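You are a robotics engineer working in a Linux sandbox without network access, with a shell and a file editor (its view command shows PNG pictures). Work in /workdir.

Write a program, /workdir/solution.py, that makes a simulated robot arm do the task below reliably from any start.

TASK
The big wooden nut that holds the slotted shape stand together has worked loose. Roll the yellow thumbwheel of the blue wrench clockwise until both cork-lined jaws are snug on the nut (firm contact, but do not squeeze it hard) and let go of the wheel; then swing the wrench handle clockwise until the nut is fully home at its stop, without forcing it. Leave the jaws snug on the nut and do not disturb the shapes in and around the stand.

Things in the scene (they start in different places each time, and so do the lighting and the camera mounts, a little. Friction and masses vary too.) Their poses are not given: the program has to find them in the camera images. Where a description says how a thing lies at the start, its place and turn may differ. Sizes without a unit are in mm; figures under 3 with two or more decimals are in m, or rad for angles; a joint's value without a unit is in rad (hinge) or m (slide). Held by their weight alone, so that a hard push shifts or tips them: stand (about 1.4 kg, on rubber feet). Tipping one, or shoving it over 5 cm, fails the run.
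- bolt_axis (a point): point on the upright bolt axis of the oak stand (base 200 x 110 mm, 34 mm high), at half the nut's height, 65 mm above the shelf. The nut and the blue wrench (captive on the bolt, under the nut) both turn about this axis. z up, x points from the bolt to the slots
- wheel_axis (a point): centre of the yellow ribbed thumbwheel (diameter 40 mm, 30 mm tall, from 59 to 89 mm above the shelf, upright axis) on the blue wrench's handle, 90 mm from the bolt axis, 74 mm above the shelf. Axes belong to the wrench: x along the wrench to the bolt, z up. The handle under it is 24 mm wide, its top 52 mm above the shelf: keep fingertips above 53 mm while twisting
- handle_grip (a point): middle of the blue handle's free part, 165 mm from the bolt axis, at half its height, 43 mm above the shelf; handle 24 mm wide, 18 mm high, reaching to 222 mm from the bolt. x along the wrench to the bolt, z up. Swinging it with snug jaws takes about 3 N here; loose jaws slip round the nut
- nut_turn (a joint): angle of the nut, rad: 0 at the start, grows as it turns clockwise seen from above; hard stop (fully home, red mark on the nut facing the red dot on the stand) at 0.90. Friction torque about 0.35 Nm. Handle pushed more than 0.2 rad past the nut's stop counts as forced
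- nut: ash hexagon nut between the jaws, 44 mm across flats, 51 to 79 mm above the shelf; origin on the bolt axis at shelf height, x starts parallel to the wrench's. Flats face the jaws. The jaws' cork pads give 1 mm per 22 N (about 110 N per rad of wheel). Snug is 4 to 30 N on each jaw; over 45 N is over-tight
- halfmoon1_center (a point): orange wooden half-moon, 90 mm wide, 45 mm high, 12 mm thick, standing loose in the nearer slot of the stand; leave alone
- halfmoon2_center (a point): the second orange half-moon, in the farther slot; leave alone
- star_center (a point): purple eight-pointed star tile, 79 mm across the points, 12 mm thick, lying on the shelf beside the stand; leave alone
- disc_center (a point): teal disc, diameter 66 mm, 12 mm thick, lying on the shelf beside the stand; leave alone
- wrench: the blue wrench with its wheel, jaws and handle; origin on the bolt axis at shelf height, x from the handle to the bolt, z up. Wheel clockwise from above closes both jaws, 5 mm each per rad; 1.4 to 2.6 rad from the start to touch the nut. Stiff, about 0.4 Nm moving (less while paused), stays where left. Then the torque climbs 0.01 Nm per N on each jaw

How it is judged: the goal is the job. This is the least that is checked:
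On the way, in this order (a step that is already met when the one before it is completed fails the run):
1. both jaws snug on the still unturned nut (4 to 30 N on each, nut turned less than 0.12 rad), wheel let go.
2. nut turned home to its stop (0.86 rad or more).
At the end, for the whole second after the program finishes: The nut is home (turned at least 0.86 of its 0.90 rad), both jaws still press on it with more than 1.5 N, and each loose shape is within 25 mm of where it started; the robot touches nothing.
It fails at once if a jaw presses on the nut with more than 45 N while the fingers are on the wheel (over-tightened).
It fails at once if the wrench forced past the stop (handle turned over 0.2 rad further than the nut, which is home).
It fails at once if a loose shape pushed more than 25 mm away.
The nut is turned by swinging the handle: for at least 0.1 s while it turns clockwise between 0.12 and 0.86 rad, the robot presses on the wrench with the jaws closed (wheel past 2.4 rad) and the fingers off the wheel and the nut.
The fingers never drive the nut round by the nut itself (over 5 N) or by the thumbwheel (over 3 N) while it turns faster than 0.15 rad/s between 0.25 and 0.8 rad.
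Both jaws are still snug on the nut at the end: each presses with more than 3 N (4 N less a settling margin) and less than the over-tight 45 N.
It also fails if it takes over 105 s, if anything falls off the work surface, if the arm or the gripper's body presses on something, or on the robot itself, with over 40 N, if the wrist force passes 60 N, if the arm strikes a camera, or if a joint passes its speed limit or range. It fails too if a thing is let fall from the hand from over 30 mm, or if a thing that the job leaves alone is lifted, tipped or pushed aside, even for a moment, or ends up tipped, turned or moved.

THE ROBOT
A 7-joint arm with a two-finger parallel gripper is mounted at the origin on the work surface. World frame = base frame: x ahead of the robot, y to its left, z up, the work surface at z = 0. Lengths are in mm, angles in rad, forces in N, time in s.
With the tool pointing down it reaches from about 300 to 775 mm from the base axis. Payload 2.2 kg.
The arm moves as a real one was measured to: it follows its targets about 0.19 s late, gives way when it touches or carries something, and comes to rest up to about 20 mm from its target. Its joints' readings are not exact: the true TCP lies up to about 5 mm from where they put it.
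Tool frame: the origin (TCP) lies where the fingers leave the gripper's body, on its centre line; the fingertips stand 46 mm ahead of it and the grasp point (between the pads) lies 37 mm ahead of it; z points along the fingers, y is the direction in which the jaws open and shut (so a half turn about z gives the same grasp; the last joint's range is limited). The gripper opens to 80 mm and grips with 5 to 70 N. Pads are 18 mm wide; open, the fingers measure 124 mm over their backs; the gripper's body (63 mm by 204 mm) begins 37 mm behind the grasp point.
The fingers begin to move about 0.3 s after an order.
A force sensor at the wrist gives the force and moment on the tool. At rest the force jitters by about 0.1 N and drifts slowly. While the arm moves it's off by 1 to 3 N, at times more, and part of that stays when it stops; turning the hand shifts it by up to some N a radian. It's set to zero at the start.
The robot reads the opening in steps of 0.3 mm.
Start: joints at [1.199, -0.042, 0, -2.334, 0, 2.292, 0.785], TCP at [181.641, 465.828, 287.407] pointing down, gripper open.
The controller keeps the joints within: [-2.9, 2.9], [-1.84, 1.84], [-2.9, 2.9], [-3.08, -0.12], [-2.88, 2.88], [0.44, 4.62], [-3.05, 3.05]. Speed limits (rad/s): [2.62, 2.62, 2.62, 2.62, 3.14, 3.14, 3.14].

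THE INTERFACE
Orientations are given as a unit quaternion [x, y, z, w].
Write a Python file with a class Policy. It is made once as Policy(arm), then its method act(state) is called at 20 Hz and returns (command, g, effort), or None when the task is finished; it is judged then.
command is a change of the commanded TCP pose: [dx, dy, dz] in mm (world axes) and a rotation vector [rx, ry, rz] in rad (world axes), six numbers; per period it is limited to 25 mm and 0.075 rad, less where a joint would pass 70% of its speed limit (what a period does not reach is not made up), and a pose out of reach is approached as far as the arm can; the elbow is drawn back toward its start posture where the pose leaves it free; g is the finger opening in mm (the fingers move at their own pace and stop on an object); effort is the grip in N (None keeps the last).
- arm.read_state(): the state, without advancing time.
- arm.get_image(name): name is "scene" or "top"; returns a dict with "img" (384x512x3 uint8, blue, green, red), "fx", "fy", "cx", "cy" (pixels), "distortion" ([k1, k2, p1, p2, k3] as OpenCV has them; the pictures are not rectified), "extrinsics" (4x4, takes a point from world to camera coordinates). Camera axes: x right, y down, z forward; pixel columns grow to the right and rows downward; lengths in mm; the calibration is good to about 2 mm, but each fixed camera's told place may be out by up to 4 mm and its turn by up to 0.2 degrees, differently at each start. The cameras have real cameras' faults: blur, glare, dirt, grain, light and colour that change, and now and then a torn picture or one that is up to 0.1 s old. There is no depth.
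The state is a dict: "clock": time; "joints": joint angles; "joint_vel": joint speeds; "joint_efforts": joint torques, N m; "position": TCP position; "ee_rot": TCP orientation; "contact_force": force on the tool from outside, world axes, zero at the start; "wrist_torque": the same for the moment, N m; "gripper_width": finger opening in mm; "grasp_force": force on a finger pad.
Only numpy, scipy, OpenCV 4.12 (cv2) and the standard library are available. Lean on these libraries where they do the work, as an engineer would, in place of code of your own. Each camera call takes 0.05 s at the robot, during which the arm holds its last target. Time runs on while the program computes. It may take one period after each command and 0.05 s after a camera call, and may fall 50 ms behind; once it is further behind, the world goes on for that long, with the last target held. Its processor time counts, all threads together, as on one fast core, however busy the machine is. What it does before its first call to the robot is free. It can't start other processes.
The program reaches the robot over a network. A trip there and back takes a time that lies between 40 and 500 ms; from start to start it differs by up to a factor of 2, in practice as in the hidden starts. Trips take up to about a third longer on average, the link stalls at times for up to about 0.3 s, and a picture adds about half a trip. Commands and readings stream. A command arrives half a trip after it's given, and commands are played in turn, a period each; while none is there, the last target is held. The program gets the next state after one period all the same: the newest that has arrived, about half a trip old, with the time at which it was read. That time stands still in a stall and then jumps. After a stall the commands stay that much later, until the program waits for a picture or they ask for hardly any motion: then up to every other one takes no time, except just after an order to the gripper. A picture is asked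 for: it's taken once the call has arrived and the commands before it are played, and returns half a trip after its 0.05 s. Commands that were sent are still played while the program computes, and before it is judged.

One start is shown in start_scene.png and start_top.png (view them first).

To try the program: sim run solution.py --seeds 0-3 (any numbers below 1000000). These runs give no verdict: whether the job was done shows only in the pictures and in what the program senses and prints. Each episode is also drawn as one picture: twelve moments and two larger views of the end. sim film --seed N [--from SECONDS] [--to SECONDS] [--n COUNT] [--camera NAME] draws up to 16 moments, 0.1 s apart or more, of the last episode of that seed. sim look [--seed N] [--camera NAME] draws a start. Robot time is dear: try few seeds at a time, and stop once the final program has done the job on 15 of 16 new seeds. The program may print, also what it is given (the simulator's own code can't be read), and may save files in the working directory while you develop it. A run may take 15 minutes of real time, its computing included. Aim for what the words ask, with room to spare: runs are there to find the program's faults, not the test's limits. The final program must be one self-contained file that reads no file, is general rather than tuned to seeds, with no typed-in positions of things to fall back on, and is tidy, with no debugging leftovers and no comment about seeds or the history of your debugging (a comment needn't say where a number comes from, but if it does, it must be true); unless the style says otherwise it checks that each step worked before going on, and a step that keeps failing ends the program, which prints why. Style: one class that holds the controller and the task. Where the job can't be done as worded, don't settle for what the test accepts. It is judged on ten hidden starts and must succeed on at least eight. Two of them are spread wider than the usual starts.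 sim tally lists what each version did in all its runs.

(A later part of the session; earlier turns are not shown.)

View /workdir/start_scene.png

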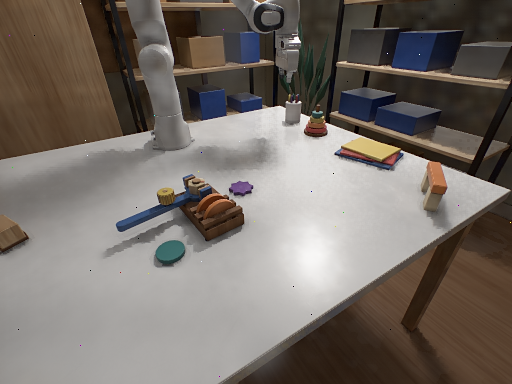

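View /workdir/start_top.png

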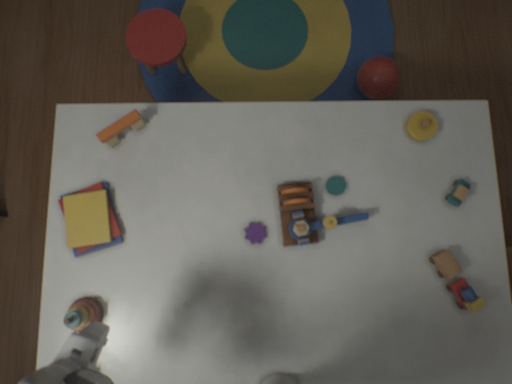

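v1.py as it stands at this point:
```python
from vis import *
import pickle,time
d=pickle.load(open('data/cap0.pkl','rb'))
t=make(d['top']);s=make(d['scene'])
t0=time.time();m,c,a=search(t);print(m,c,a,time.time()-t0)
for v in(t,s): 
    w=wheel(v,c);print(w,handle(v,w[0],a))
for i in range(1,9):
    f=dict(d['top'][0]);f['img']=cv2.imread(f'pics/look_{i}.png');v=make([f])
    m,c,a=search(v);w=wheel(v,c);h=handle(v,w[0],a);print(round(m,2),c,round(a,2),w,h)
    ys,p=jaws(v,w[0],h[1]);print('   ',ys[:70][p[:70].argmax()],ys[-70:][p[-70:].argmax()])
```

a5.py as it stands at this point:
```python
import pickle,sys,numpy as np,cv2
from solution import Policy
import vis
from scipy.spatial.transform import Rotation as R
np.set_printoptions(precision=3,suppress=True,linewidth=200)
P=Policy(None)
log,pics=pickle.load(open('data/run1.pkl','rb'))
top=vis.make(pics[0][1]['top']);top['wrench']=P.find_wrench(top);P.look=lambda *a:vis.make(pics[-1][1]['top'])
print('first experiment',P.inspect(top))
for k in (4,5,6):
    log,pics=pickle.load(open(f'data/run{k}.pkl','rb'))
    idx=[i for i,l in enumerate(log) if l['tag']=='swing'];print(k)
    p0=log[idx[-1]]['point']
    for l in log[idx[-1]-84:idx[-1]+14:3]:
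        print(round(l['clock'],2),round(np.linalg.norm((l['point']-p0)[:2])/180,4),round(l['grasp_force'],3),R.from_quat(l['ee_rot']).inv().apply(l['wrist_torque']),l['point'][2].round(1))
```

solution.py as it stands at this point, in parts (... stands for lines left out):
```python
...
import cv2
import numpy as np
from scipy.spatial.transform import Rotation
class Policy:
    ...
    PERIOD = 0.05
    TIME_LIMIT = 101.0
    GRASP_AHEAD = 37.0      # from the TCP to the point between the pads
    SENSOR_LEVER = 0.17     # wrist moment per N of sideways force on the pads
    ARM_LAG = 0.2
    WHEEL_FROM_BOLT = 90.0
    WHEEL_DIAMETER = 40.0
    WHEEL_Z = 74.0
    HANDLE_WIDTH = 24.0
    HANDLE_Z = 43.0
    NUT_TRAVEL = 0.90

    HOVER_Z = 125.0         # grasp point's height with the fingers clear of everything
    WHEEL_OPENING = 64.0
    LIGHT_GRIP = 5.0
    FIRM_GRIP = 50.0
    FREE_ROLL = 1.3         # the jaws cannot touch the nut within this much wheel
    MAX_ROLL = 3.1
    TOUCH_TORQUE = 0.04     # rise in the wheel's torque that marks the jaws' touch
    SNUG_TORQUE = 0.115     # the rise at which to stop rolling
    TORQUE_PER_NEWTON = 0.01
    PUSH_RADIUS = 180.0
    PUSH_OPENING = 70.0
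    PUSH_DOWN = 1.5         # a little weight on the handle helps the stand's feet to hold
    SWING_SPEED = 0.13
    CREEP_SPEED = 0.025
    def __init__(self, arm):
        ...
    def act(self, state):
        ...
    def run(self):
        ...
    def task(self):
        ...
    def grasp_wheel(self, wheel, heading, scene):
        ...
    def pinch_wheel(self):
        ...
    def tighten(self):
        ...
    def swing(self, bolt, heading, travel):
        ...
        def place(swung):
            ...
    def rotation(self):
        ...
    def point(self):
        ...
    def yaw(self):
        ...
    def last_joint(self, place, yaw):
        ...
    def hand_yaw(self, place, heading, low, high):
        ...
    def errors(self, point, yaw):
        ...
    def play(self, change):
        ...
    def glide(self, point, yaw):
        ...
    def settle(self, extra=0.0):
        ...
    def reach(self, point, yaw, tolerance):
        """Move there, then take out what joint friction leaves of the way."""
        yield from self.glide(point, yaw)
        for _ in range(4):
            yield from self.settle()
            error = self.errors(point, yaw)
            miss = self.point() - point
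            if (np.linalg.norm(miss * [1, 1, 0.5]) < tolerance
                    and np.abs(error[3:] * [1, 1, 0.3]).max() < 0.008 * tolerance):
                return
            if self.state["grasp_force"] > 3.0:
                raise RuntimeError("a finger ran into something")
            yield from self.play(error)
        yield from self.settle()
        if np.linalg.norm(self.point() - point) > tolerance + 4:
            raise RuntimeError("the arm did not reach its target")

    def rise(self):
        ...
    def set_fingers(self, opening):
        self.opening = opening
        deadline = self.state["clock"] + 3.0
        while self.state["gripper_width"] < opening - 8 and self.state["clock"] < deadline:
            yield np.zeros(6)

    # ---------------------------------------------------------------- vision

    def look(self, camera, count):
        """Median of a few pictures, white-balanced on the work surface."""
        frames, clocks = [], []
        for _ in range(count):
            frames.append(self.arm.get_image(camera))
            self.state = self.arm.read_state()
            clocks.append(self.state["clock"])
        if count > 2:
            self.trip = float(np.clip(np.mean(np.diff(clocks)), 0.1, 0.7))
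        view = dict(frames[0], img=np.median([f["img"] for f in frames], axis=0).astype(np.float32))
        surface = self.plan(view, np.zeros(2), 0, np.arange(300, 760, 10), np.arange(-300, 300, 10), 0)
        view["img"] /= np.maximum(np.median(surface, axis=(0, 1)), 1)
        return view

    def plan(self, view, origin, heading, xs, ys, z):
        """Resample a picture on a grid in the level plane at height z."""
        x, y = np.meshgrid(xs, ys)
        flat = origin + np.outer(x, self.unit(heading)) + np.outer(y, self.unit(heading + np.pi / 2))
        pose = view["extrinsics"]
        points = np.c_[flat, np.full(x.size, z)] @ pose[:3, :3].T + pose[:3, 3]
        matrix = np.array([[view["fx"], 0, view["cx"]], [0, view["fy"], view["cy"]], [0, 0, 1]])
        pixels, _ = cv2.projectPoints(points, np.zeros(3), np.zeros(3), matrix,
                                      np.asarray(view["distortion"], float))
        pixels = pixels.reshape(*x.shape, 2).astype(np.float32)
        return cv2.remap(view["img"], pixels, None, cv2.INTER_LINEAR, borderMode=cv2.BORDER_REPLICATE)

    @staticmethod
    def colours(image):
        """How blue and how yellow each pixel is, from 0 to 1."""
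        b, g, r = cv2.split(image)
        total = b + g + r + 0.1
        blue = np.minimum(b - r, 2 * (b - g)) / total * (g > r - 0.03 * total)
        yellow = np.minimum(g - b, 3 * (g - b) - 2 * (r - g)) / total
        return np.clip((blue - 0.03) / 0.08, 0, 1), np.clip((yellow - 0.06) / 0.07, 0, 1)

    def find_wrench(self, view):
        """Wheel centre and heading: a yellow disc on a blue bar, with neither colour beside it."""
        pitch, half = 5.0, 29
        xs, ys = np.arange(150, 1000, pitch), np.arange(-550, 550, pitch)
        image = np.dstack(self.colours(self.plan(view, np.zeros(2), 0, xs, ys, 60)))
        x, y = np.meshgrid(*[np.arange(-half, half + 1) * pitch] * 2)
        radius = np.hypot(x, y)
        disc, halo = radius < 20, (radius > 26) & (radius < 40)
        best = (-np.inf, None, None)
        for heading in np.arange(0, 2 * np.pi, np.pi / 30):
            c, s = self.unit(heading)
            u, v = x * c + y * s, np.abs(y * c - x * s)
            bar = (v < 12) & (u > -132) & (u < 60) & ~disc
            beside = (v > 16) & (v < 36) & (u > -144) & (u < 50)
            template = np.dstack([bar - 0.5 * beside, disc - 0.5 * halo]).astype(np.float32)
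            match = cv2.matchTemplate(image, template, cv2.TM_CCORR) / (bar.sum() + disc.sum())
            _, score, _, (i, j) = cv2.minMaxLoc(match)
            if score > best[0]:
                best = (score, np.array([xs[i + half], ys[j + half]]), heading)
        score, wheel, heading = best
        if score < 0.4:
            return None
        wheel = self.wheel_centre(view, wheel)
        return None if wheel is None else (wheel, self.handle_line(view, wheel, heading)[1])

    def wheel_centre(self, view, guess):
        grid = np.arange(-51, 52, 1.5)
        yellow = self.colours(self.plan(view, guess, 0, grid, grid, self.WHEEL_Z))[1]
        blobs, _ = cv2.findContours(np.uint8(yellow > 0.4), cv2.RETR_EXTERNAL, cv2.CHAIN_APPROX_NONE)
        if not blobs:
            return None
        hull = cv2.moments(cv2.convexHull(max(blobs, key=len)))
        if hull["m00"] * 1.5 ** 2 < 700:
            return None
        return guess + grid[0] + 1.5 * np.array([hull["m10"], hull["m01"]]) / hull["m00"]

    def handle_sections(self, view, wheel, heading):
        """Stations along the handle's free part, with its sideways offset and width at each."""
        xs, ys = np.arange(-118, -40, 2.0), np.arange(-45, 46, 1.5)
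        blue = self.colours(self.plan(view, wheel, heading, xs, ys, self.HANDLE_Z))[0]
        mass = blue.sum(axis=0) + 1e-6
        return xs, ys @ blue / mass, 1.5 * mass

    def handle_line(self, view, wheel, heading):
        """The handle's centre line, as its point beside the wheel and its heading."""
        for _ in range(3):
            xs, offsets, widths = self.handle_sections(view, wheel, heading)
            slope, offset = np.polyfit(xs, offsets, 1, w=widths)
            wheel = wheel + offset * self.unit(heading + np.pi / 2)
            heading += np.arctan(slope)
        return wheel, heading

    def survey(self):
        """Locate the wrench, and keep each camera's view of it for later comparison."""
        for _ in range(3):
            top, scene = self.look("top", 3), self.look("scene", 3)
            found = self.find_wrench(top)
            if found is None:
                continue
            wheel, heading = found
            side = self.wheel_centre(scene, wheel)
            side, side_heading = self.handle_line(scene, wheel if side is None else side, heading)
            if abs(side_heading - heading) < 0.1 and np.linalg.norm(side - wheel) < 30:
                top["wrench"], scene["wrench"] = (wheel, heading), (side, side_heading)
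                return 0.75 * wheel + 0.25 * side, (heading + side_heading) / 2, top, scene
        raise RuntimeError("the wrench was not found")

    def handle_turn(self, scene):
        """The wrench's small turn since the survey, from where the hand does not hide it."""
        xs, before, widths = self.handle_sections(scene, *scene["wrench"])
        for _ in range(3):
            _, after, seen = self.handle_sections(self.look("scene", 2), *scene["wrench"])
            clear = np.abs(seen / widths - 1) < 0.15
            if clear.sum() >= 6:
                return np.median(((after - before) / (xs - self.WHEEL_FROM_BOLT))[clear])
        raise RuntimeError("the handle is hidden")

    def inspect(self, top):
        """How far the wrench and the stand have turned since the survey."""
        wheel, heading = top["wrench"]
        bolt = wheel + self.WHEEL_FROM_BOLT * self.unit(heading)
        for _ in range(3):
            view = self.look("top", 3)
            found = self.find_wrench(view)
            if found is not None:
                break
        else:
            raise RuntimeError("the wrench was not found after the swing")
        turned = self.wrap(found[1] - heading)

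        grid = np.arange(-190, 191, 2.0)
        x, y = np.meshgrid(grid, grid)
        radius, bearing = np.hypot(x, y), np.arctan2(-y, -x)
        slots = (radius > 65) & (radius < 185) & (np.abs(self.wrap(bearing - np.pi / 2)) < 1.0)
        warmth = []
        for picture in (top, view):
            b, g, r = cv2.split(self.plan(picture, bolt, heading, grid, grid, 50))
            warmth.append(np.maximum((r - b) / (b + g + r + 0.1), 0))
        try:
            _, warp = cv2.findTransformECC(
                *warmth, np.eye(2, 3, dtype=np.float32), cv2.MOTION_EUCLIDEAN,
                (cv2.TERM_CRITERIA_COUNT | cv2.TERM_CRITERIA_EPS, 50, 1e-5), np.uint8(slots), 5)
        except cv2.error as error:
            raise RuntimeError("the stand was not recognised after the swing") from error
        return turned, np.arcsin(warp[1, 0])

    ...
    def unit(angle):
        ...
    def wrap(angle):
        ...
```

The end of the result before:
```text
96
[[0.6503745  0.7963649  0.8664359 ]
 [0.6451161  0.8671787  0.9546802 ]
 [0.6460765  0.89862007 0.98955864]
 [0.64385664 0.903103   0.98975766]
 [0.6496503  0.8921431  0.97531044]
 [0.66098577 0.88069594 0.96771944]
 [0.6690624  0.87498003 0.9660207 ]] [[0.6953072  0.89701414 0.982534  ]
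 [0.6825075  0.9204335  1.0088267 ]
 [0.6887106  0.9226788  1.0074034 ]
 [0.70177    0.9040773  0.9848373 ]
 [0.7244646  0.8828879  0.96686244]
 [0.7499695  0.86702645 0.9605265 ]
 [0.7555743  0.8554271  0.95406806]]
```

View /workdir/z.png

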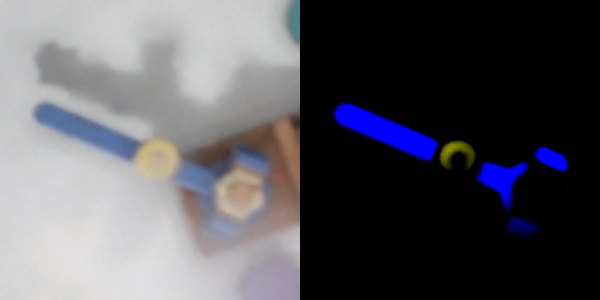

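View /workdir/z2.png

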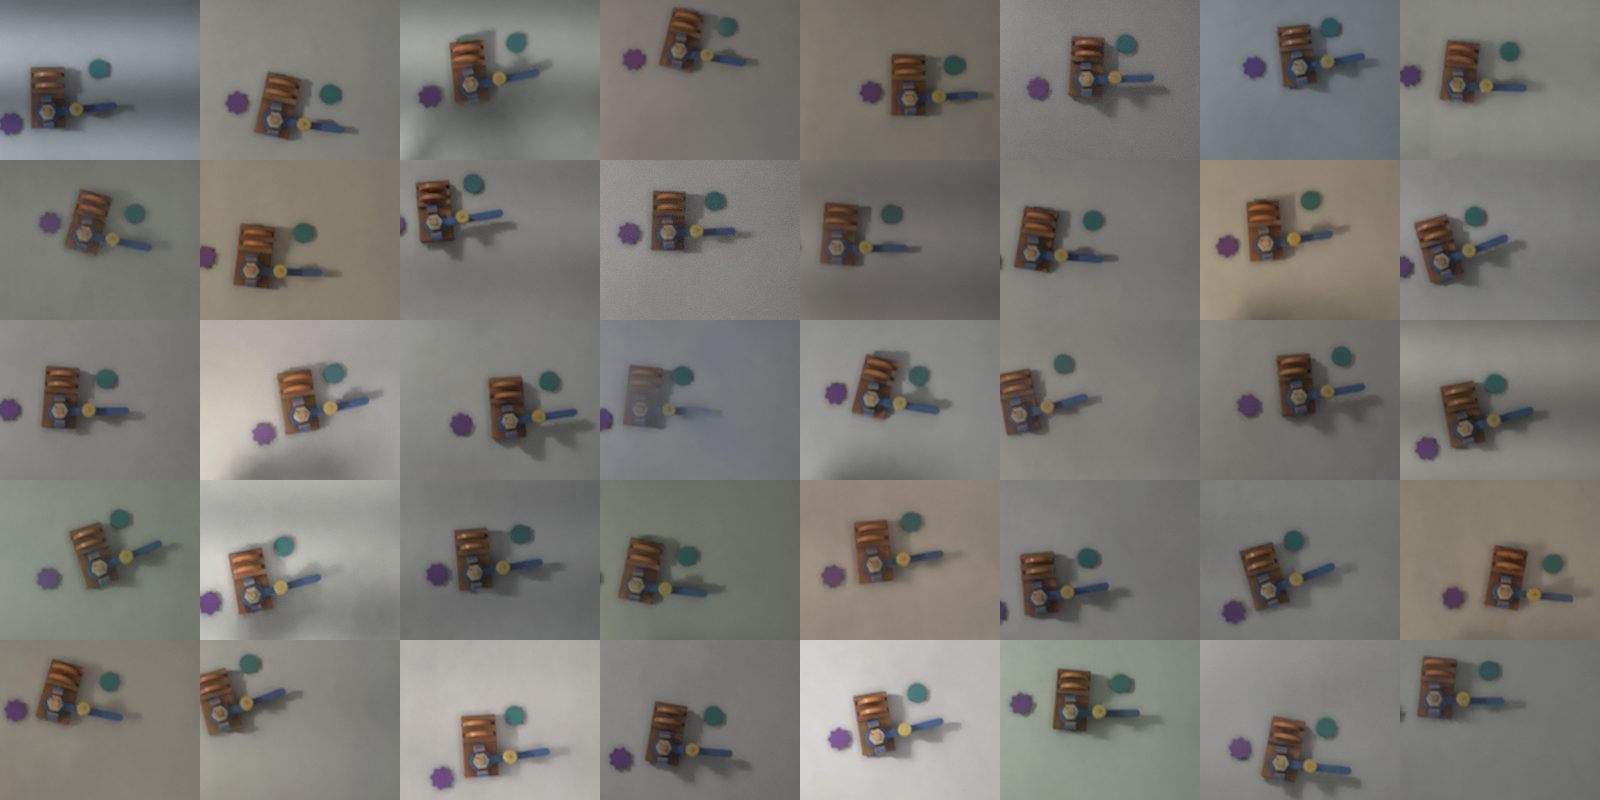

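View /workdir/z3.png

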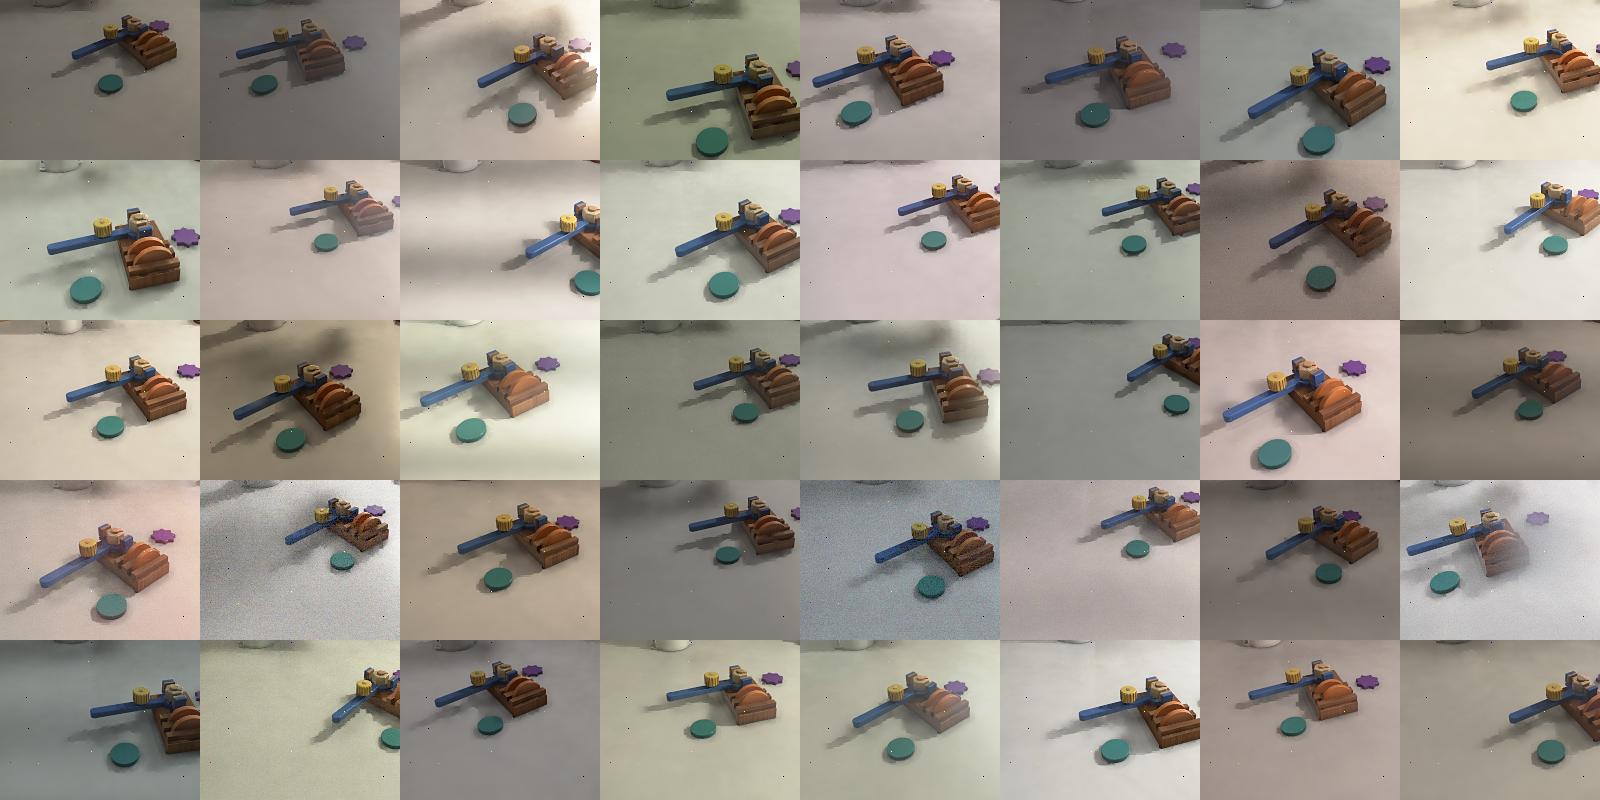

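```bash
cd /workdir; python3 - <<'E'
s=open('solution.py').read()
a=s.index('    def look('); b=s.index('    def handle_sections')
s=s[:a]+'''    def look(self, camera, count):
        """A camera's calibration with colour maps from the median of a few pictures."""
        frames, clocks = [], []
        for _ in range(count):
            frames.append(self.arm.get_image(camera))
            self.state = self.arm.read_state()
            clocks.append(self.state["clock"])
        if count > 2:
            self.trip = float(np.clip(np.mean(np.diff(clocks)), 0.1, 0.7))
        image = np.median([frame["img"] for frame in frames], axis=0).astype(np.float32)
        return self.with_colours(dict(frames[0], img=image))

    def with_colours(self, view):
        """Add blue, yellow and warm maps, white-balanced on the work surface.

        Blue and yellow are scaled by their strongest value nearby, as glare washes them out.
        """
        surface = self.plan(view, "img", np.zeros(2), 0,
                            np.arange(300, 760, 10), np.arange(-300, 300, 10), 0)
        image = cv2.GaussianBlur(view["img"], (0, 0), 0.7)
        b, g, r = cv2.split(image / np.maximum(np.median(surface, axis=(0, 1)), 1))
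        total = b + g + r + 0.1
        view["warm"] = np.maximum(r - b, 0) / total
        for name, chroma in (("blue", np.minimum(b - r, 2 * (b - g)) * (g > r - 0.03 * total)),
                             ("yellow", np.minimum(g - b, 3 * (g - b) - 2 * (r - g)))):
            chroma = chroma / total
            peak = cv2.dilate(cv2.medianBlur(chroma, 5), np.ones((25, 25)))
            view[name] = np.clip((chroma / np.maximum(peak, 0.04) - 0.25) / 0.3, 0, 1)
        return view

    def plan(self, view, layer, origin, heading, xs, ys, z):
        """Resample one of a view's maps on a grid in the level plane at height z."""
        x, y = np.meshgrid(xs, ys)
        flat = origin + np.outer(x, self.unit(heading)) + np.outer(y, self.unit(heading + np.pi / 2))
        pose = view["extrinsics"]
        points = np.c_[flat, np.full(x.size, z)] @ pose[:3, :3].T + pose[:3, 3]
        matrix = np.array([[view["fx"], 0, view["cx"]], [0, view["fy"], view["cy"]], [0, 0, 1]])
        pixels, _ = cv2.projectPoints(points, np.zeros(3), np.zeros(3), matrix,
                                      np.asarray(view["distortion"], float))
        pixels = pixels.reshape(*x.shape, 2).astype(np.float32)
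        return cv2.remap(view[layer], pixels, None, cv2.INTER_LINEAR)

    def find_wrench(self, view):
        """Wheel centre and heading: a yellow disc on a blue bar, with neither colour beside it."""
        pitch, half = 5.0, 29
        xs, ys = np.arange(150, 950, pitch), np.arange(-500, 500, pitch)
        image = np.dstack([self.plan(view, "blue", np.zeros(2), 0, xs, ys, self.HANDLE_Z),
                           self.plan(view, "yellow", np.zeros(2), 0, xs, ys, self.WHEEL_Z)])
        x, y = np.meshgrid(*[np.arange(-half, half + 1) * pitch] * 2)
        radius = np.hypot(x, y)
        disc, halo = radius < 20, (radius > 26) & (radius < 40)
        best = (-np.inf, None, None)
        for heading in np.arange(0, 2 * np.pi, np.pi / 30):
            c, s = self.unit(heading)
            u, v = x * c + y * s, np.abs(y * c - x * s)
            bar = (v < 12) & (u > -132) & (u < 60) & ~disc
            beside = (v > 22) & (v < 42) & (u > -144) & (u < 50)
            template = np.dstack([bar - 0.5 * beside, disc - 0.5 * halo]).astype(np.float32)
            match = cv2.matchTemplate(image, template, cv2.TM_CCORR) / (bar.sum() + disc.sum())
            _, score, _, (i, j) = cv2.minMaxLoc(match)
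            if score > best[0]:
                best = (score, np.array([xs[i + half], ys[j + half]]), heading)
        return self.refine(view, *best[1:]) if best[0] > 0.45 else None

    def refine(self, view, wheel, heading):
        """Wheel centre and heading from the wheel's outline and the handle's centre line."""
        pitch = 1.5
        grid = np.arange(-60, 61, pitch)
        yellow = self.plan(view, "yellow", wheel, 0, grid, grid, self.WHEEL_Z)
        blobs, _ = cv2.findContours(np.uint8(yellow > 0.6), cv2.RETR_EXTERNAL, cv2.CHAIN_APPROX_NONE)
        hulls = [cv2.moments(cv2.convexHull(blob)) for blob in blobs]
        centres = [grid[0] + pitch * np.array([hull["m10"], hull["m01"]]) / hull["m00"]
                   for hull in hulls if hull["m00"] * pitch ** 2 > 600]
        if not centres:
            return None
        wheel = wheel + min(centres, key=np.linalg.norm)
        for _ in range(3):
            xs, offsets, widths = self.handle_sections(view, wheel, heading)
            if np.median(widths) < self.HANDLE_WIDTH / 2:
                return None
            slope, offset = np.polyfit(xs, offsets, 1, w=widths)
            wheel = wheel + offset * self.unit(heading + np.pi / 2)
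            heading += np.arctan(slope)
        return wheel, heading

'''+s[b:]
a=s.index('    def handle_sections'); b=s.index('    def handle_turn')
s=s[:a]+'''    def handle_sections(self, view, wheel, heading):
        """Stations along the handle's free part, with its sideways offset and width at each."""
        xs, ys = np.arange(-118, -36, 2.0), np.arange(-45, 46, 1.5)
        blue = self.plan(view, "blue", wheel, heading, xs, ys, self.HANDLE_Z)
        mass = blue.sum(axis=0) + 1e-6
        return xs, ys @ blue / mass, 1.5 * mass

    def survey(self):
        """Locate the wrench, and keep each camera's view of it for later comparison."""
        for _ in range(3):
            top, scene = self.look("top", 3), self.look("scene", 3)
            for view in (top, scene):
                guess = self.find_wrench(view)
                if guess is None:
                    continue
                top["wrench"], scene["wrench"] = self.refine(top, *guess), self.refine(scene, *guess)
                if top["wrench"] is None or scene["wrench"] is None:
                    continue
                (wheel, heading), (side, side_heading) = top["wrench"], scene["wrench"]
                if abs(side_heading - heading) < 0.1 and np.linalg.norm(side - wheel) < 30:
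                    return 0.75 * wheel + 0.25 * side, (heading + side_heading) / 2, top, scene
        raise RuntimeError("the wrench was not found")

'''+s[b:]
s=s.replace('''        warmth = []
        for picture in (top, view):
            b, g, r = cv2.split(self.plan(picture, bolt, heading, grid, grid, 50))
            warmth.append(np.maximum((r - b) / (b + g + r + 0.1), 0))
''','''        warmth = [self.plan(picture, "warm", bolt, heading, grid, grid, 50) for picture in (top, view)]
''')
s=s.replace("WHEEL_OPENING = 64.0","WHEEL_OPENING = 70.0")
open('solution.py','w').write(s)
E
cat > t1.py <<'E'
import pickle,sys,numpy as np,cv2,time
from solution import Policy
np.set_printoptions(precision=1,suppress=True,linewidth=200)
P=Policy(None);d=pickle.load(open('data/cap0.pkl','rb'))
tiles={'top':[],'scene':[]}
for k in range(40):
    out=[]
    for c,i in(('top',17+2*k),('scene',18+2*k)):
        v=P.with_colours(dict(d[c][0],img=cv2.imread(f'pics/look_{i}.png').astype(np.float32)))
        f=P.find_wrench(v)
        out.append(None if f is None else (f[0],round(float(f[1]),3),round(float(np.median(P.handle_sections(v,*f)[2])),1)))
        f=f or (np.array([560,0.]),1.57)
        a=(f[0],f[1],np.arange(-150,150,1.),np.arange(-55,55,1.))
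        b=P.plan(v,'blue',*a,43);y=P.plan(v,'yellow',*a,74);t=np.dstack([b,y,y])*255;t[55,:,2]=255;t[:,150,2]=255;t[0]=90;t[:,0]=90
        tiles[c].append(t.astype(np.uint8))
    print(20+k,out)
T=tiles['top']+tiles['scene']
cv2.imwrite('z.png',np.vstack([np.hstack(T[k:k+5]) for k in range(0,80,5)]))
E
python3 t1.py
```

View /workdir/z.png

```text
20 [(array([527.2,  29.6]), 1.67, 24.0), (array([510.5,   3.7]), 1.735, 39.3)]
21 [(array([482.1, -53.9]), 1.429, 24.5), (array([485.4, -77. ]), 1.499, 42.6)]
22 [(array([621. , -42.3]), 1.761, 25.4), (array([629.4, -19.8]), 1.719, 37.2)]
23 [(array([697.2, -67.3]), 1.406, 25.6), (array([702.9, -54.2]), 1.333, 36.6)]
24 [(array([ 565.6, -162.6]), 1.633, 23.3), (array([ 562.7, -144.2]), 1.598, 41.4)]
25 [(array([624.5, -90. ]), 1.602, 23.5), (array([602.5, -77.8]), 1.497, 42.5)]
26 [(array([ 673.9, -130.7]), 1.769, 24.2), (array([ 681.5, -101.1]), 1.773, 36.6)]
27 [(array([600.6,  -1.9]), 1.532, 23.4), (array([604.5,  20.7]), 1.48, 37.6)]
28 [(array([620.2, -82.8]), 1.371, 24.6), (array([657.9, -84.3]), 1.363, 38.3)]
29 [(array([521. ,  17.5]), 1.546, 23.8), (array([551.3,  48.4]), 1.449, 38.6)]
30 [(array([689.5,  71.6]), 1.741, 24.0), (array([723. ,  61.4]), 1.692, 35.1)]
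31 [(array([645.9, -34.1]), 1.609, 22.8), (array([663.1, -28.5]), 1.653, 36.2)]
32 [(array([596. ,  62.2]), 1.57, 24.3), (array([549.1,  78.2]), 1.575, 40.1)]
33 [(array([571.7,  75.9]), 1.48, 24.1), (array([564. ,  81.1]), 1.519, 39.1)]
34 [(array([621.4, -25.5]), 1.727, 24.4), (array([611.2, -32.8]), 1.79, 36.2)]
35 [(array([584. ,  51.5]), 1.94, 23.5), (array([593.2,  48.4]), 1.918, 36.0)]
36 [(array([585.9,  -9.3]), 1.575, 24.5), (array([615.5, -37.3]), 1.554, 38.1)]
37 [(array([ 591.8, -137.3]), 1.801, 24.1), (array([ 617.8, -120.1]), 1.714, 34.8)]
38 [(array([ 564.9, -161.4]), 1.713, 22.6), (array([ 553.1, -128.2]), 1.729, 43.5)]
39 [(array([587.8,  51.7]), 1.545, 26.6), (array([608. ,  34.4]), 1.542, 36.5)]
40 [(array([607.2, -43.2]), 1.405, 25.1), (array([601.5, -16.5]), 1.341, 41.5)]
41 [(array([596.7, 118.3]), 1.855, 24.6), (array([583.8, 129.9]), 1.845, 36.7)]
42 [(array([ 643.6, -129.7]), 1.739, 23.2), (array([ 602.7, -128.6]), 1.773, 42.4)]
43 [(array([554.9, -23.4]), 1.835, 24.4), (array([579.8, -27.6]), 1.824, 37.0)]
44 [(array([ 627. , -125.4]), 1.967, 23.8), (array([ 638.4, -112. ]), 1.806, 36.4)]
45 [(array([533.4,  15.5]), 1.837, 23.9), (array([547.2,  22.1]), 1.781, 38.4)]
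46 [(array([594.4, -53.9]), 1.734, 23.2), (array([558.9, -35.9]), 1.67, 42.5)]
47 [(array([530.4,  63.4]), 1.446, 25.0), (array([533.7,  59. ]), 1.438, 41.8)]
48 [(array([619.7, -54.6]), 1.743, 23.9), (array([613. , -17.8]), 1.696, 36.5)]
49 [(array([518.4,  57. ]), 1.732, 23.3), (array([507.9, 102.3]), 1.696, 43.6)]
50 [(array([556.2, -31.5]), 1.937, 23.8), (array([571.1, -36.3]), 1.846, 39.1)]
51 [(array([ 510.4, -145.7]), 1.47, 23.2), (array([ 514.2, -151.2]), 1.554, 43.0)]
52 [(array([653.1,   6.5]), 1.368, 24.7), (array([661.9,  18.6]), 1.292, 39.1)]
53 [(array([672.4, 121.3]), 1.929, 24.5), (array([659.3,  90.2]), 1.931, 31.4)]
54 [(array([503.8, -72.9]), 1.716, 22.2), (array([497.3, -90.5]), 1.703, 40.0)]
55 [(array([525.1, -19.1]), 1.481, 22.8), (array([552.3, -11.8]), 1.385, 41.6)]
56 [(array([588.2, -57.9]), 1.808, 23.2), (array([588. , -72.2]), 1.815, 37.6)]
57 [(array([643.9, -42.5]), 1.565, 22.4), (array([641.6,  -6. ]), 1.428, 38.4)]
58 [(array([474.7, -71.3]), 1.464, 23.5), (array([506.8, -48.7]), 1.505, 44.3)]
59 [(array([683.9,  69.3]), 1.556, 25.2), (array([665.3,  57.5]), 1.614, 36.3)]
```

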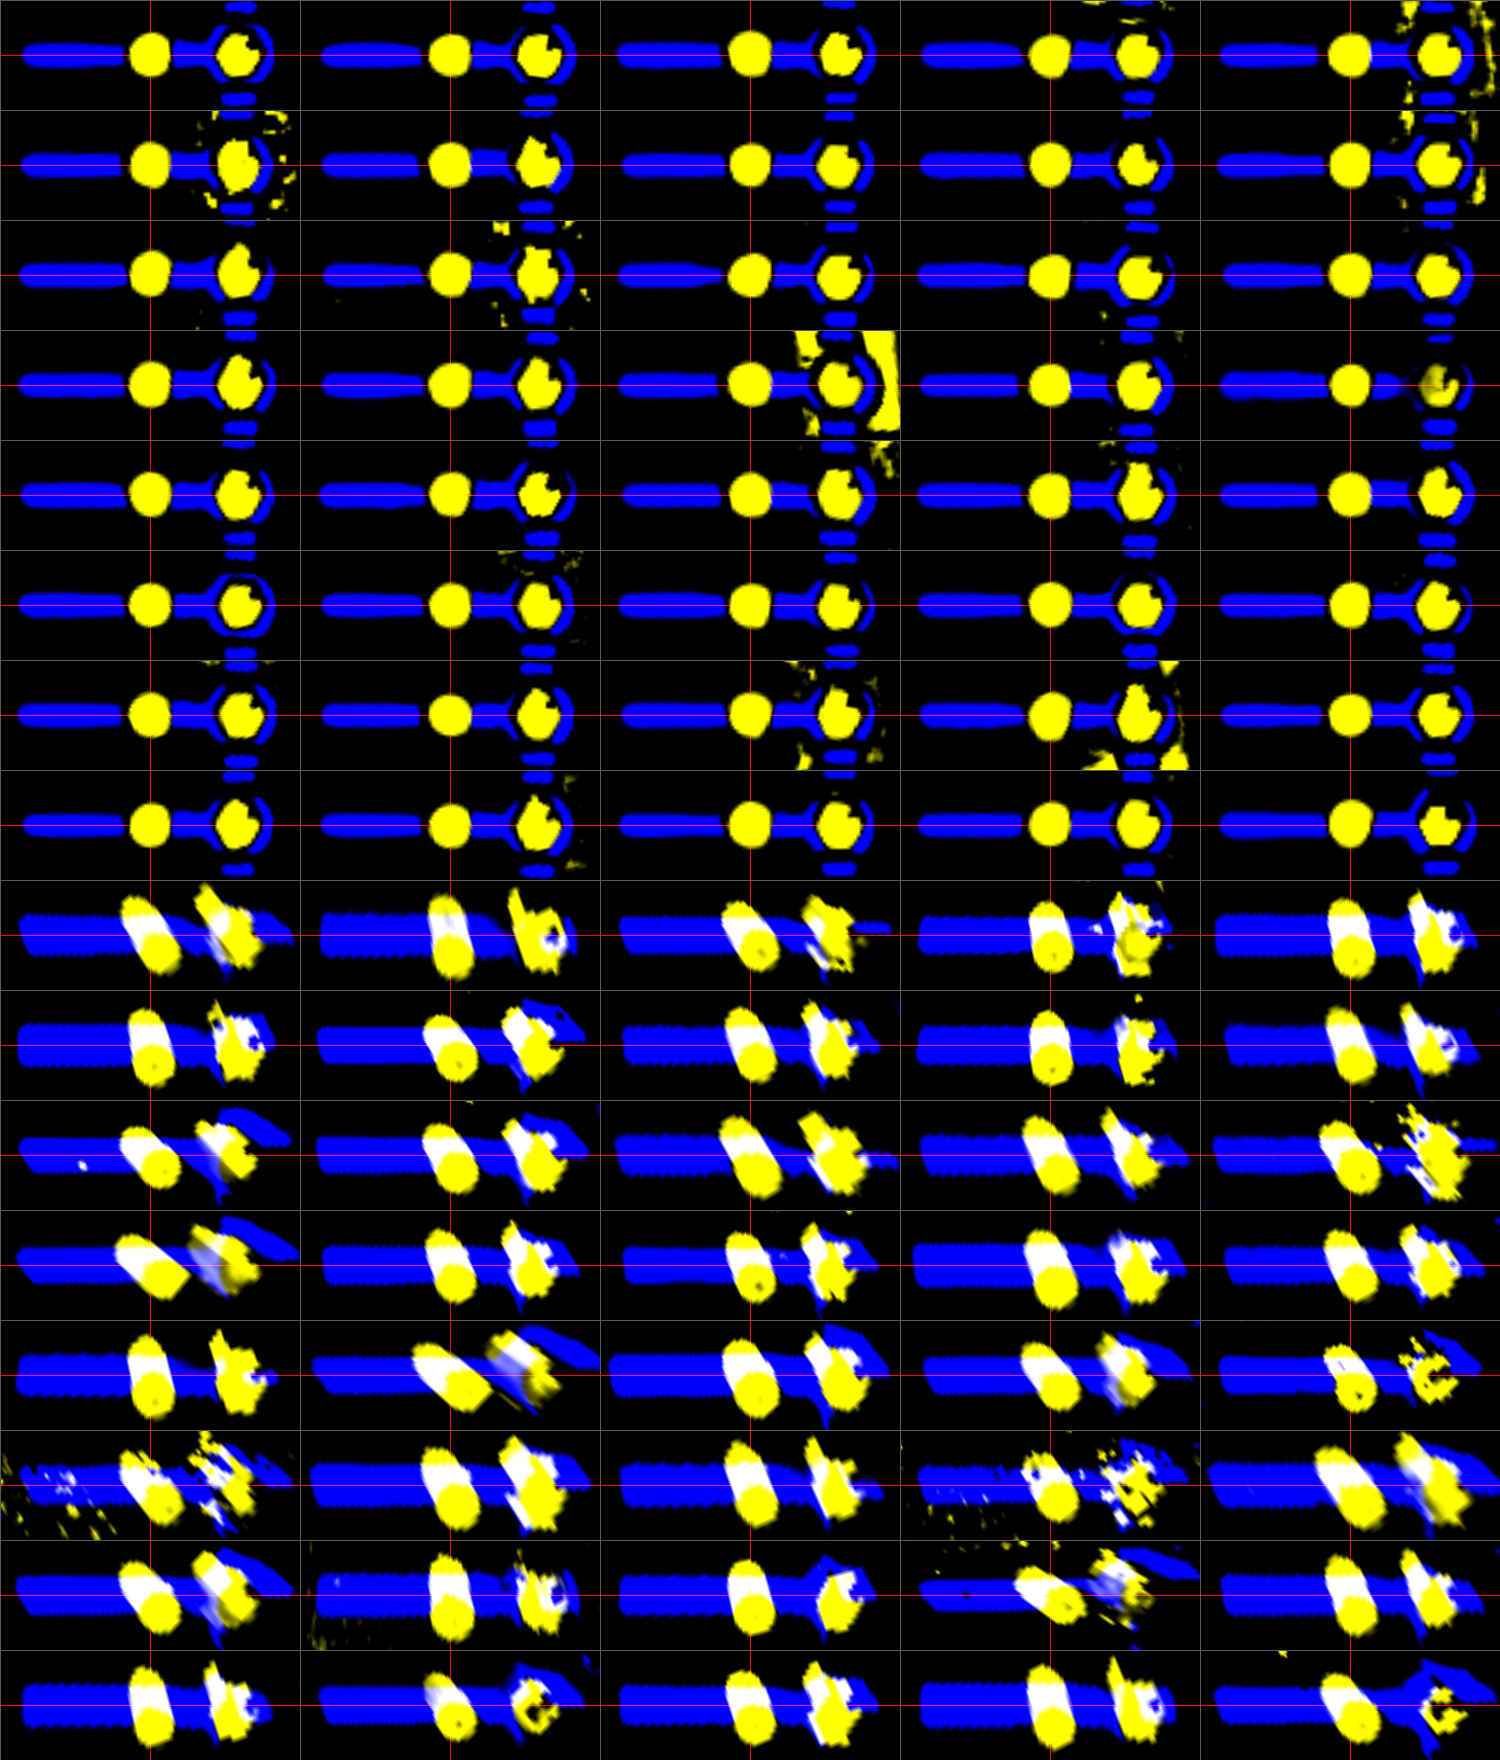

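```bash
cd /workdir; python3 - <<'E'
s=open('solution.py').read()
s=s.replace('np.minimum(b - r, 2 * (b - g)) * (g > r - 0.03 * total))','np.minimum(b - r, 2 * (b - g)))')
s=s.replace('''            template = np.dstack([bar - 0.5 * beside, disc - 0.5 * halo]).astype(np.float32)
''','''            nut = np.hypot(u - self.WHEEL_FROM_BOLT, v) < 18
            template = np.float32(np.dstack([bar - 0.5 * beside, disc - 0.5 * halo + 0.5 * nut]))
''')
s=s.replace("Wheel centre and heading: a yellow disc on a blue bar, with neither colour beside it.","Wheel centre and heading: a yellow disc on a blue bar that leads to the pale nut.")
s=s.replace("np.arange(-60, 61, pitch)","np.arange(-51, 52, pitch)")
s=s.replace("                    return 0.75 * wheel + 0.25 * side, (heading + side_heading) / 2, top, scene","                    return (3 * wheel + side) / 4, (3 * heading + side_heading) / 4, top, scene")
open('solution.py','w').write(s)
E
python3 t1.py | cut -c1-120 | grep -c None; python3 t1.py | sed -n '20p;26p;29p'
cat > a5.py <<'E'
import pickle,sys,numpy as np,cv2
from solution import Policy
from scipy.spatial.transform import Rotation as R
np.set_printoptions(precision=3,suppress=True,linewidth=200)
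P=Policy(None)
log,pics=pickle.load(open('data/run1.pkl','rb'))
mk=lambda F:P.with_colours(dict(F[0],img=np.median([f['img'] for f in F],axis=0).astype(np.float32)))
top=mk(pics[0][1]['top']);top['wrench']=P.find_wrench(top);P.look=lambda *a:mk(pics[-1][1]['top'])
print('first experiment',P.inspect(top))
for k in (2,4,5,6):
    log,pics=pickle.load(open(f'data/run{k}.pkl','rb'))
    V=[P.with_colours(dict(v,img=v['img'].astype(np.float32)*150)) for _,c,v in pics]
    it=iter(V);P.look=lambda *a:next(it)
    w,h,top,scene=P.survey()
    t=[l for l in log if l['tag']=='tight'][0]['point']
    print(k,top['wrench'],scene['wrench'],t,[round(P.handle_turn(scene),3) for _ in range(len(V)-4)],P.inspect(top))
    if k==2: continue
    idx=[i for i,l in enumerate(log) if l['tag']=='swing']
    p0=log[idx[-1]]['point']
    for l in log[idx[-1]-72:idx[-1]+14:4]:
        print('  ',round(l['clock'],2),round(np.linalg.norm((l['point']-p0)[:2])/180,4),round(l['grasp_force'],3),R.from_quat(l['ee_rot']).inv().apply(l['wrist_torque']),l['point'][2].round(1))
E
python3 a5.py
```

```text
0
39 [(array([587.8,  51.7]), 1.545, 26.6), (array([608. ,  34.4]), 1.542, 36.5)]
45 [(array([533.4,  15.5]), 1.837, 23.9), (array([547.2,  22.1]), 1.781, 38.4)]
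48 [(array([619.7, -54.6]), 1.743, 23.9), (array([613. , -17.6]), 1.696, 36.5)]
first experiment (np.float64(-0.9770749976737836), np.float32(-0.05042475))
2 (array([643.45 ,   0.338]), np.float64(1.9283809147715727)) (array([646.27 ,  -6.019]), np.float64(1.9327107008216717)) [649.919  -8.27   73.388] [np.float64(-0.024), np.float64(0.004), np.float64(0.004)] (np.float64(-0.8986872456662272), np.float32(-0.00069933286))
4 (array([548.769,  36.24 ]), np.float64(1.7067545041124796)) (array([547.237,  39.438]), np.float64(1.7113383888656626)) [549.94   35.397  74.602] [np.float64(-0.001), np.float64(-0.013)] (np.float64(-0.9086402161872713), np.float32(-0.00056125276))
   61.15 0.0834 1.111 [-0.493 -0.217  0.016] 36.8
   61.35 0.0676 1.078 [-0.462 -0.098  0.001] 36.9
   61.55 0.0646 1.063 [-0.463 -0.007 -0.005] 36.8
   61.75 0.0627 1.056 [-0.445  0.033 -0.017] 36.8
   61.92 0.0605 1.053 [-0.438  0.066 -0.017] 36.8
   62.14 0.0565 1.049 [-0.445  0.106 -0.023] 36.8
   62.34 0.0528 1.047 [-0.434  0.108 -0.017] 36.8
   62.54 0.0492 1.047 [-0.435  0.112 -0.035] 36.8
   62.74 0.0454 1.048 [-0.441  0.1   -0.026] 36.8
   62.92 0.0416 1.05 [-0.434  0.103 -0.03 ] 36.8
   63.15 0.0363 1.054 [-0.443  0.079 -0.029] 36.8
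   63.35 0.0313 1.058 [-0.448  0.047 -0.005] 36.8
   63.54 0.0267 1.061 [-0.456  0.024 -0.019] 36.8
   63.75 0.0216 1.064 [-0.456  0.016 -0.014] 36.8
   63.95 0.0167 1.065 [-0.464 -0.012 -0.023] 36.8
   64.14 0.0122 1.078 [-0.467 -0.008 -0.   ] 36.8
   64.32 0.0085 1.131 [-0.492 -0.018 -0.006] 36.8
   64.54 0.0039 1.177 [-0.512 -0.009 -0.008] 36.8
   64.72 0.0 1.203 [-0.514 -0.005 -0.003] 36.8
   64.95 0.0046 1.253 [-0.598 -0.307  0.032] 36.8
   65.14 0.0063 0.514 [-0.143  0.166 -0.023] 36.8
   65.31 0.0397 0.0 [-0.009  0.     0.006] 37.2
5 (array([527.675, -14.82 ]), np.float64(1.4152728779860058)) (array([519.697, -14.664]), np.float64(1.3934789738562896)) [531.377 -21.104  74.289] [np.float64(-0.048), np.float64(0.005), np.float64(0.001)] (np.float64(-0.9112659054080003), np.float32(0.00080174615))
   59.71 0.2462 1.123 [-0.473 -0.163  0.027] 37.5
   59.91 0.2203 1.123 [-0.482 -0.163  0.018] 37.5
   60.12 0.1931 1.124 [-0.484 -0.162  0.021] 37.5
   60.3 0.1692 1.124 [-0.469 -0.163  0.025] 37.4
   60.5 0.143 1.123 [-0.465 -0.175  0.03 ] 37.4
   60.7 0.1167 1.124 [-0.467 -0.172  0.03 ] 37.4
   60.92 0.0884 1.123 [-0.471 -0.143  0.004] 37.4
   61.12 0.0622 1.122 [-0.458 -0.147  0.019] 37.4
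   61.32 0.0365 1.117 [-0.443 -0.164  0.023] 37.3
   61.5 0.0261 1.083 [-0.415 -0.049  0.002] 37.3
   61.71 0.0245 1.067 [-0.382  0.071 -0.016] 37.4
   61.88 0.022 1.064 [-0.395  0.088 -0.015] 37.4
   62.11 0.0187 1.063 [-0.376  0.111 -0.011] 37.3
   62.3 0.0158 1.064 [-0.395  0.068 -0.012] 37.3
   62.52 0.0125 1.066 [-0.411  0.062 -0.022] 37.3
   62.71 0.0092 1.067 [-0.412  0.048 -0.02 ] 37.3
   62.92 0.0056 1.093 [-0.411  0.087 -0.012] 37.3
   63.11 0.003 1.235 [-0.473  0.079 -0.03 ] 37.3
   63.31 0.0 1.3 [-0.496  0.07  -0.024] 37.3
   63.51 0.0032 1.377 [-0.587 -0.179  0.023] 37.2
   63.71 0.0133 0.111 [0.061 0.112 0.005] 37.2
   63.91 0.0589 0.0 [ 0.04   0.001 -0.003] 37.0
6 (array([646.391, -91.983]), np.float64(1.420886161972552)) (array([643.415, -88.514]), np.float64(1.3991302803532761)) [645.428 -94.295  73.995] [np.float64(0.023), np.float64(0.013), np.float64(0.003)] (np.float64(-0.9162694112522676), np.float32(0.00037795422))
   63.52 0.236 1.122 [-0.493 -0.196  0.038] 38.0
   63.68 0.2143 1.122 [-0.504 -0.182  0.023] 37.9
   63.92 0.183 1.122 [-0.497 -0.18   0.034] 37.9
   64.12 0.158 1.122 [-0.496 -0.197  0.027] 37.9
   64.32 0.1319 1.123 [-0.489 -0.198  0.02 ] 37.9
   64.52 0.1057 1.122 [-0.493 -0.184  0.027] 37.9
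   64.72 0.0785 1.122 [-0.506 -0.184  0.032] 37.8
   64.9 0.0557 1.124 [-0.512 -0.212  0.042] 37.8
   65.11 0.0385 1.086 [-0.454 -0.08   0.013] 37.8
   65.33 0.0357 1.069 [-0.456  0.003  0.   ] 37.8
   65.53 0.0332 1.065 [-0.457  0.042 -0.013] 37.8
   65.72 0.0297 1.061 [-0.435  0.084 -0.009] 37.8
   65.89 0.0267 1.059 [-0.443  0.08  -0.018] 37.8
   66.12 0.0225 1.058 [-0.439  0.086 -0.015] 37.8
   66.33 0.0185 1.061 [-0.457  0.079 -0.005] 37.8
   66.5 0.0142 1.065 [-0.46   0.063 -0.002] 37.8
   66.72 0.0091 1.164 [-0.494  0.026 -0.006] 37.8
   66.92 0.0054 1.201 [-0.497  0.041 -0.006] 37.8
   67.12 0.0 1.207 [-0.522  0.015  0.001] 37.8
   67.31 0.0027 1.187 [-0.524 -0.195  0.037] 37.8
   67.53 0.0166 0.17 [-0.014  0.134  0.016] 37.8
   67.71 0.0573 0.0 [-0.002 -0.009  0.012] 37.7
```

```bash
cd /workdir; python3 - <<'E'
s=open('solution.py').read()
s=s.replace('''if self.state["grasp_force"] > 3.0:''','''if self.state["grasp_force"] > 3.0 or self.state["contact_force"][2] > 8.0:''')
open('solution.py','w').write(s)
E
cat solution.py hook.py > dev.py; sim run dev.py --seeds 39,45,53,23; sed -n 1,135p solution.py
```

```text
seed 39: ran (64.18 s, 0.49 s of it while the program computed)
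  peaks (forces smoothed over 0.04 s; joint_speed as a share of its limit): {'wrist_N': 6.84, 'joint_speed': 0.44}
  printed:
    Wheel held; the wrench has turned -0.003 rad.
    Wheel rolled 1.86 rad; about 13 N on each jaw.
    Wheel let go; the wrench has turned -0.005 rad.
    Handle swung 0.929 rad; pad force went from 1.07 to 1.18 N.
    Wrench 0.918 rad round the stand; stand turned -0.000 rad.
    Done: jaws snug, nut home.
    log 7 trip 0.22
seed 45: ran (82.42 s, 0.46 s of it while the program computed)
  peaks (forces smoothed over 0.04 s; joint_speed as a share of its limit): {'wrist_N': 9.43, 'joint_speed': 0.44}
  printed:
    Wheel held; the wrench has turned -0.021 rad.
    Wheel held; the wrench has turned +0.002 rad.
    Wheel rolled 2.89 rad; about 15 N on each jaw.
    Wheel let go; the wrench has turned +0.003 rad.
    Handle swung 0.912 rad; pad force went from 1.11 to 1.23 N.
    Wrench 0.897 rad round the stand; stand turned +0.003 rad.
    Done: jaws snug, nut home.
    log 9 trip 0.3
seed 53: ran (73.58 s, 0.39 s of it while the program computed)
  peaks (forces smoothed over 0.04 s; joint_speed as a share of its limit): {'wrist_N': 8.62, 'joint_speed': 0.43}
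  printed:
    Wheel held; the wrench has turned -0.030 rad.
    Wheel held; the wrench has turned +0.008 rad.
    Wheel rolled 2.46 rad; about 13 N on each jaw.
    Wheel let go; the wrench has turned +0.005 rad.
    Handle swung 0.927 rad; pad force went from 1.09 to 1.22 N.
    Wrench 0.892 rad round the stand; stand turned -0.009 rad.
    Done: jaws snug, nut home.
    log 8 trip 0.2
seed 23: ran (78.59 s, 0.34 s of it while the program computed)
  peaks (forces smoothed over 0.04 s; joint_speed as a share of its limit): {'wrist_N': 9.23, 'joint_speed': 0.42}
  printed:
    Wheel held; the wrench has turned -0.025 rad.
    Wheel held; the wrench has turned +0.011 rad.
    Wheel rolled 3.01 rad; about 14 N on each jaw.
    Wheel let go; the wrench has turned +0.003 rad.
    Handle swung 0.911 rad; pad force went from 1.13 to 1.24 N.
    Wrench 0.908 rad round the stand; stand turned +0.001 rad.
    Done: jaws snug, nut home.
    log 10 trip 0.25
seed 23 drawn, picture: /workdir/pics/film_11_23.png
seed 39 drawn, picture: /workdir/pics/film_11_39.png
seed 45 drawn, picture: /workdir/pics/film_11_45.png
seed 53 drawn, picture: /workdir/pics/film_11_53.png
4 run
"""Snug the wrench's jaws on the nut with the thumbwheel, then swing the nut home.

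Lengths are in mm, angles in rad (anticlockwise from above), forces in N,
torques in N m and times in s. The wrench's heading points from handle to bolt.
"""
import cv2
import numpy as np
from scipy.spatial.transform import Rotation


class Policy:
    """The task is a generator that yields one motion command per period."""

    PERIOD = 0.05
    TIME_LIMIT = 101.0
    GRASP_AHEAD = 37.0      # from the TCP to the point between the pads
    SENSOR_LEVER = 0.17     # wrist moment per N of sideways force on the pads
    ARM_LAG = 0.2

    WHEEL_FROM_BOLT = 90.0
    WHEEL_DIAMETER = 40.0
    WHEEL_Z = 74.0
    HANDLE_WIDTH = 24.0
    HANDLE_Z = 43.0
    NUT_TRAVEL = 0.90

    HOVER_Z = 125.0         # grasp point's height with the fingers clear of everything
    WHEEL_OPENING = 70.0
    LIGHT_GRIP = 5.0
    FIRM_GRIP = 50.0
    FREE_ROLL = 1.3         # the jaws cannot touch the nut within this much wheel
    MAX_ROLL = 3.1
    TOUCH_TORQUE = 0.04     # rise in the wheel's torque that marks the jaws' touch
    SNUG_TORQUE = 0.115     # the rise at which to stop rolling
    TORQUE_PER_NEWTON = 0.01

    PUSH_RADIUS = 180.0
    PUSH_OPENING = 70.0
    PUSH_DOWN = 1.5         # a little weight on the handle helps the stand's feet to hold
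    SWING_SPEED = 0.13
    CREEP_SPEED = 0.025

    def __init__(self, arm):
        self.arm = arm
        self.state = None
        self.opening = 80.0
        self.effort = self.LIGHT_GRIP
        self.trip = 0.5
        self.steps = self.run()

    def act(self, state):
        self.state = state
        command = next(self.steps, None)
        if command is None:
            return None
        if state["clock"] > self.TIME_LIMIT:
            print("Stopped: out of time.")
            return None
        return command, self.opening, self.effort

    # ------------------------------------------------------------------ task

    def run(self):
        try:
            yield from self.task()
        except RuntimeError as error:
            print(f"Stopped: {error}.")
            yield from self.set_fingers(max(self.opening, self.WHEEL_OPENING))
            yield from self.rise()

    def task(self):
        home, home_yaw = self.point(), self.yaw()
        wheel, heading, top, scene = self.survey()
        wheel = yield from self.grasp_wheel(wheel, heading, scene)
        yield from self.tighten()
        yield from self.set_fingers(self.WHEEL_OPENING)
        yield from self.rise()
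        turned = self.handle_turn(scene)
        print(f"Wheel let go; the wrench has turned {turned:+.3f} rad.")
        if abs(turned) > 0.1:
            raise RuntimeError("the wrench turned while its jaws were being closed")

        bolt = wheel + self.WHEEL_FROM_BOLT * self.unit(heading)
        nut = max(-turned, 0.0)
        for _ in range(2):
            yield from self.swing(bolt, heading + turned, self.NUT_TRAVEL - nut)
            yield from self.glide(home, home_yaw)
            yield from self.settle()
            turned, stand = self.inspect(top)
            nut = stand - turned
            print(f"Wrench {nut:.3f} rad round the stand; stand turned {stand:+.3f} rad.")
            if nut > self.NUT_TRAVEL - 0.03:
                print("Done: jaws snug, nut home.")
                return
            if self.state["clock"] > self.TIME_LIMIT - 16:
                break
        raise RuntimeError("the nut is not home")

    def grasp_wheel(self, wheel, heading, scene):
        """Grip the wheel on its axis, with the wrench still square to the nut.

        Closing along the wrench pulls the compliant arm onto the wheel's centre.
        Closing across it swings the loose wrench instead, which the camera measures.
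        """
        along, across = self.unit(heading), self.unit(heading + np.pi / 2)
        yaw = self.hand_yaw(wheel, heading, -2.9, -0.15)
        self.opening = self.WHEEL_OPENING
        yield from self.reach(np.r_[wheel, self.HOVER_Z], yaw - np.pi / 2, 4.0)
        yield from self.reach(np.r_[wheel, self.WHEEL_Z], yaw - np.pi / 2, 2.0)
        yield from self.pinch_wheel()
        wheel = wheel + along * ((self.point()[:2] - wheel) @ along)

        for attempt in range(4):
            yield from self.set_fingers(self.WHEEL_OPENING)
            yield from self.glide(np.r_[wheel, self.WHEEL_Z + 25], yaw)
            yield from self.settle()
            yield from self.reach(np.r_[wheel, self.WHEEL_Z], yaw, 1.0)
            yield from self.pinch_wheel()
            turned = self.handle_turn(scene)
            off_axis = self.point()[:2] - wheel
            wheel = wheel + across * (off_axis @ across + turned * self.WHEEL_FROM_BOLT)
            print(f"Wheel held; the wrench has turned {turned:+.3f} rad.")
            if abs(turned) < 0.012 + 0.005 * attempt:
                return wheel
        raise RuntimeError("could not centre the fingers on the wheel")

    def pinch_wheel(self):
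        self.effort = self.LIGHT_GRIP
        for self.opening in np.arange(self.WHEEL_OPENING - 6, self.WHEEL_DIAMETER - 6, -1.2):
            yield np.zeros(6)
        yield from self.settle(0.3)
        if abs(self.state["gripper_width"] - self.WHEEL_DIAMETER) > 3:
            raise RuntimeError("the fingers did not close on the wheel")

    def tighten(self):
```

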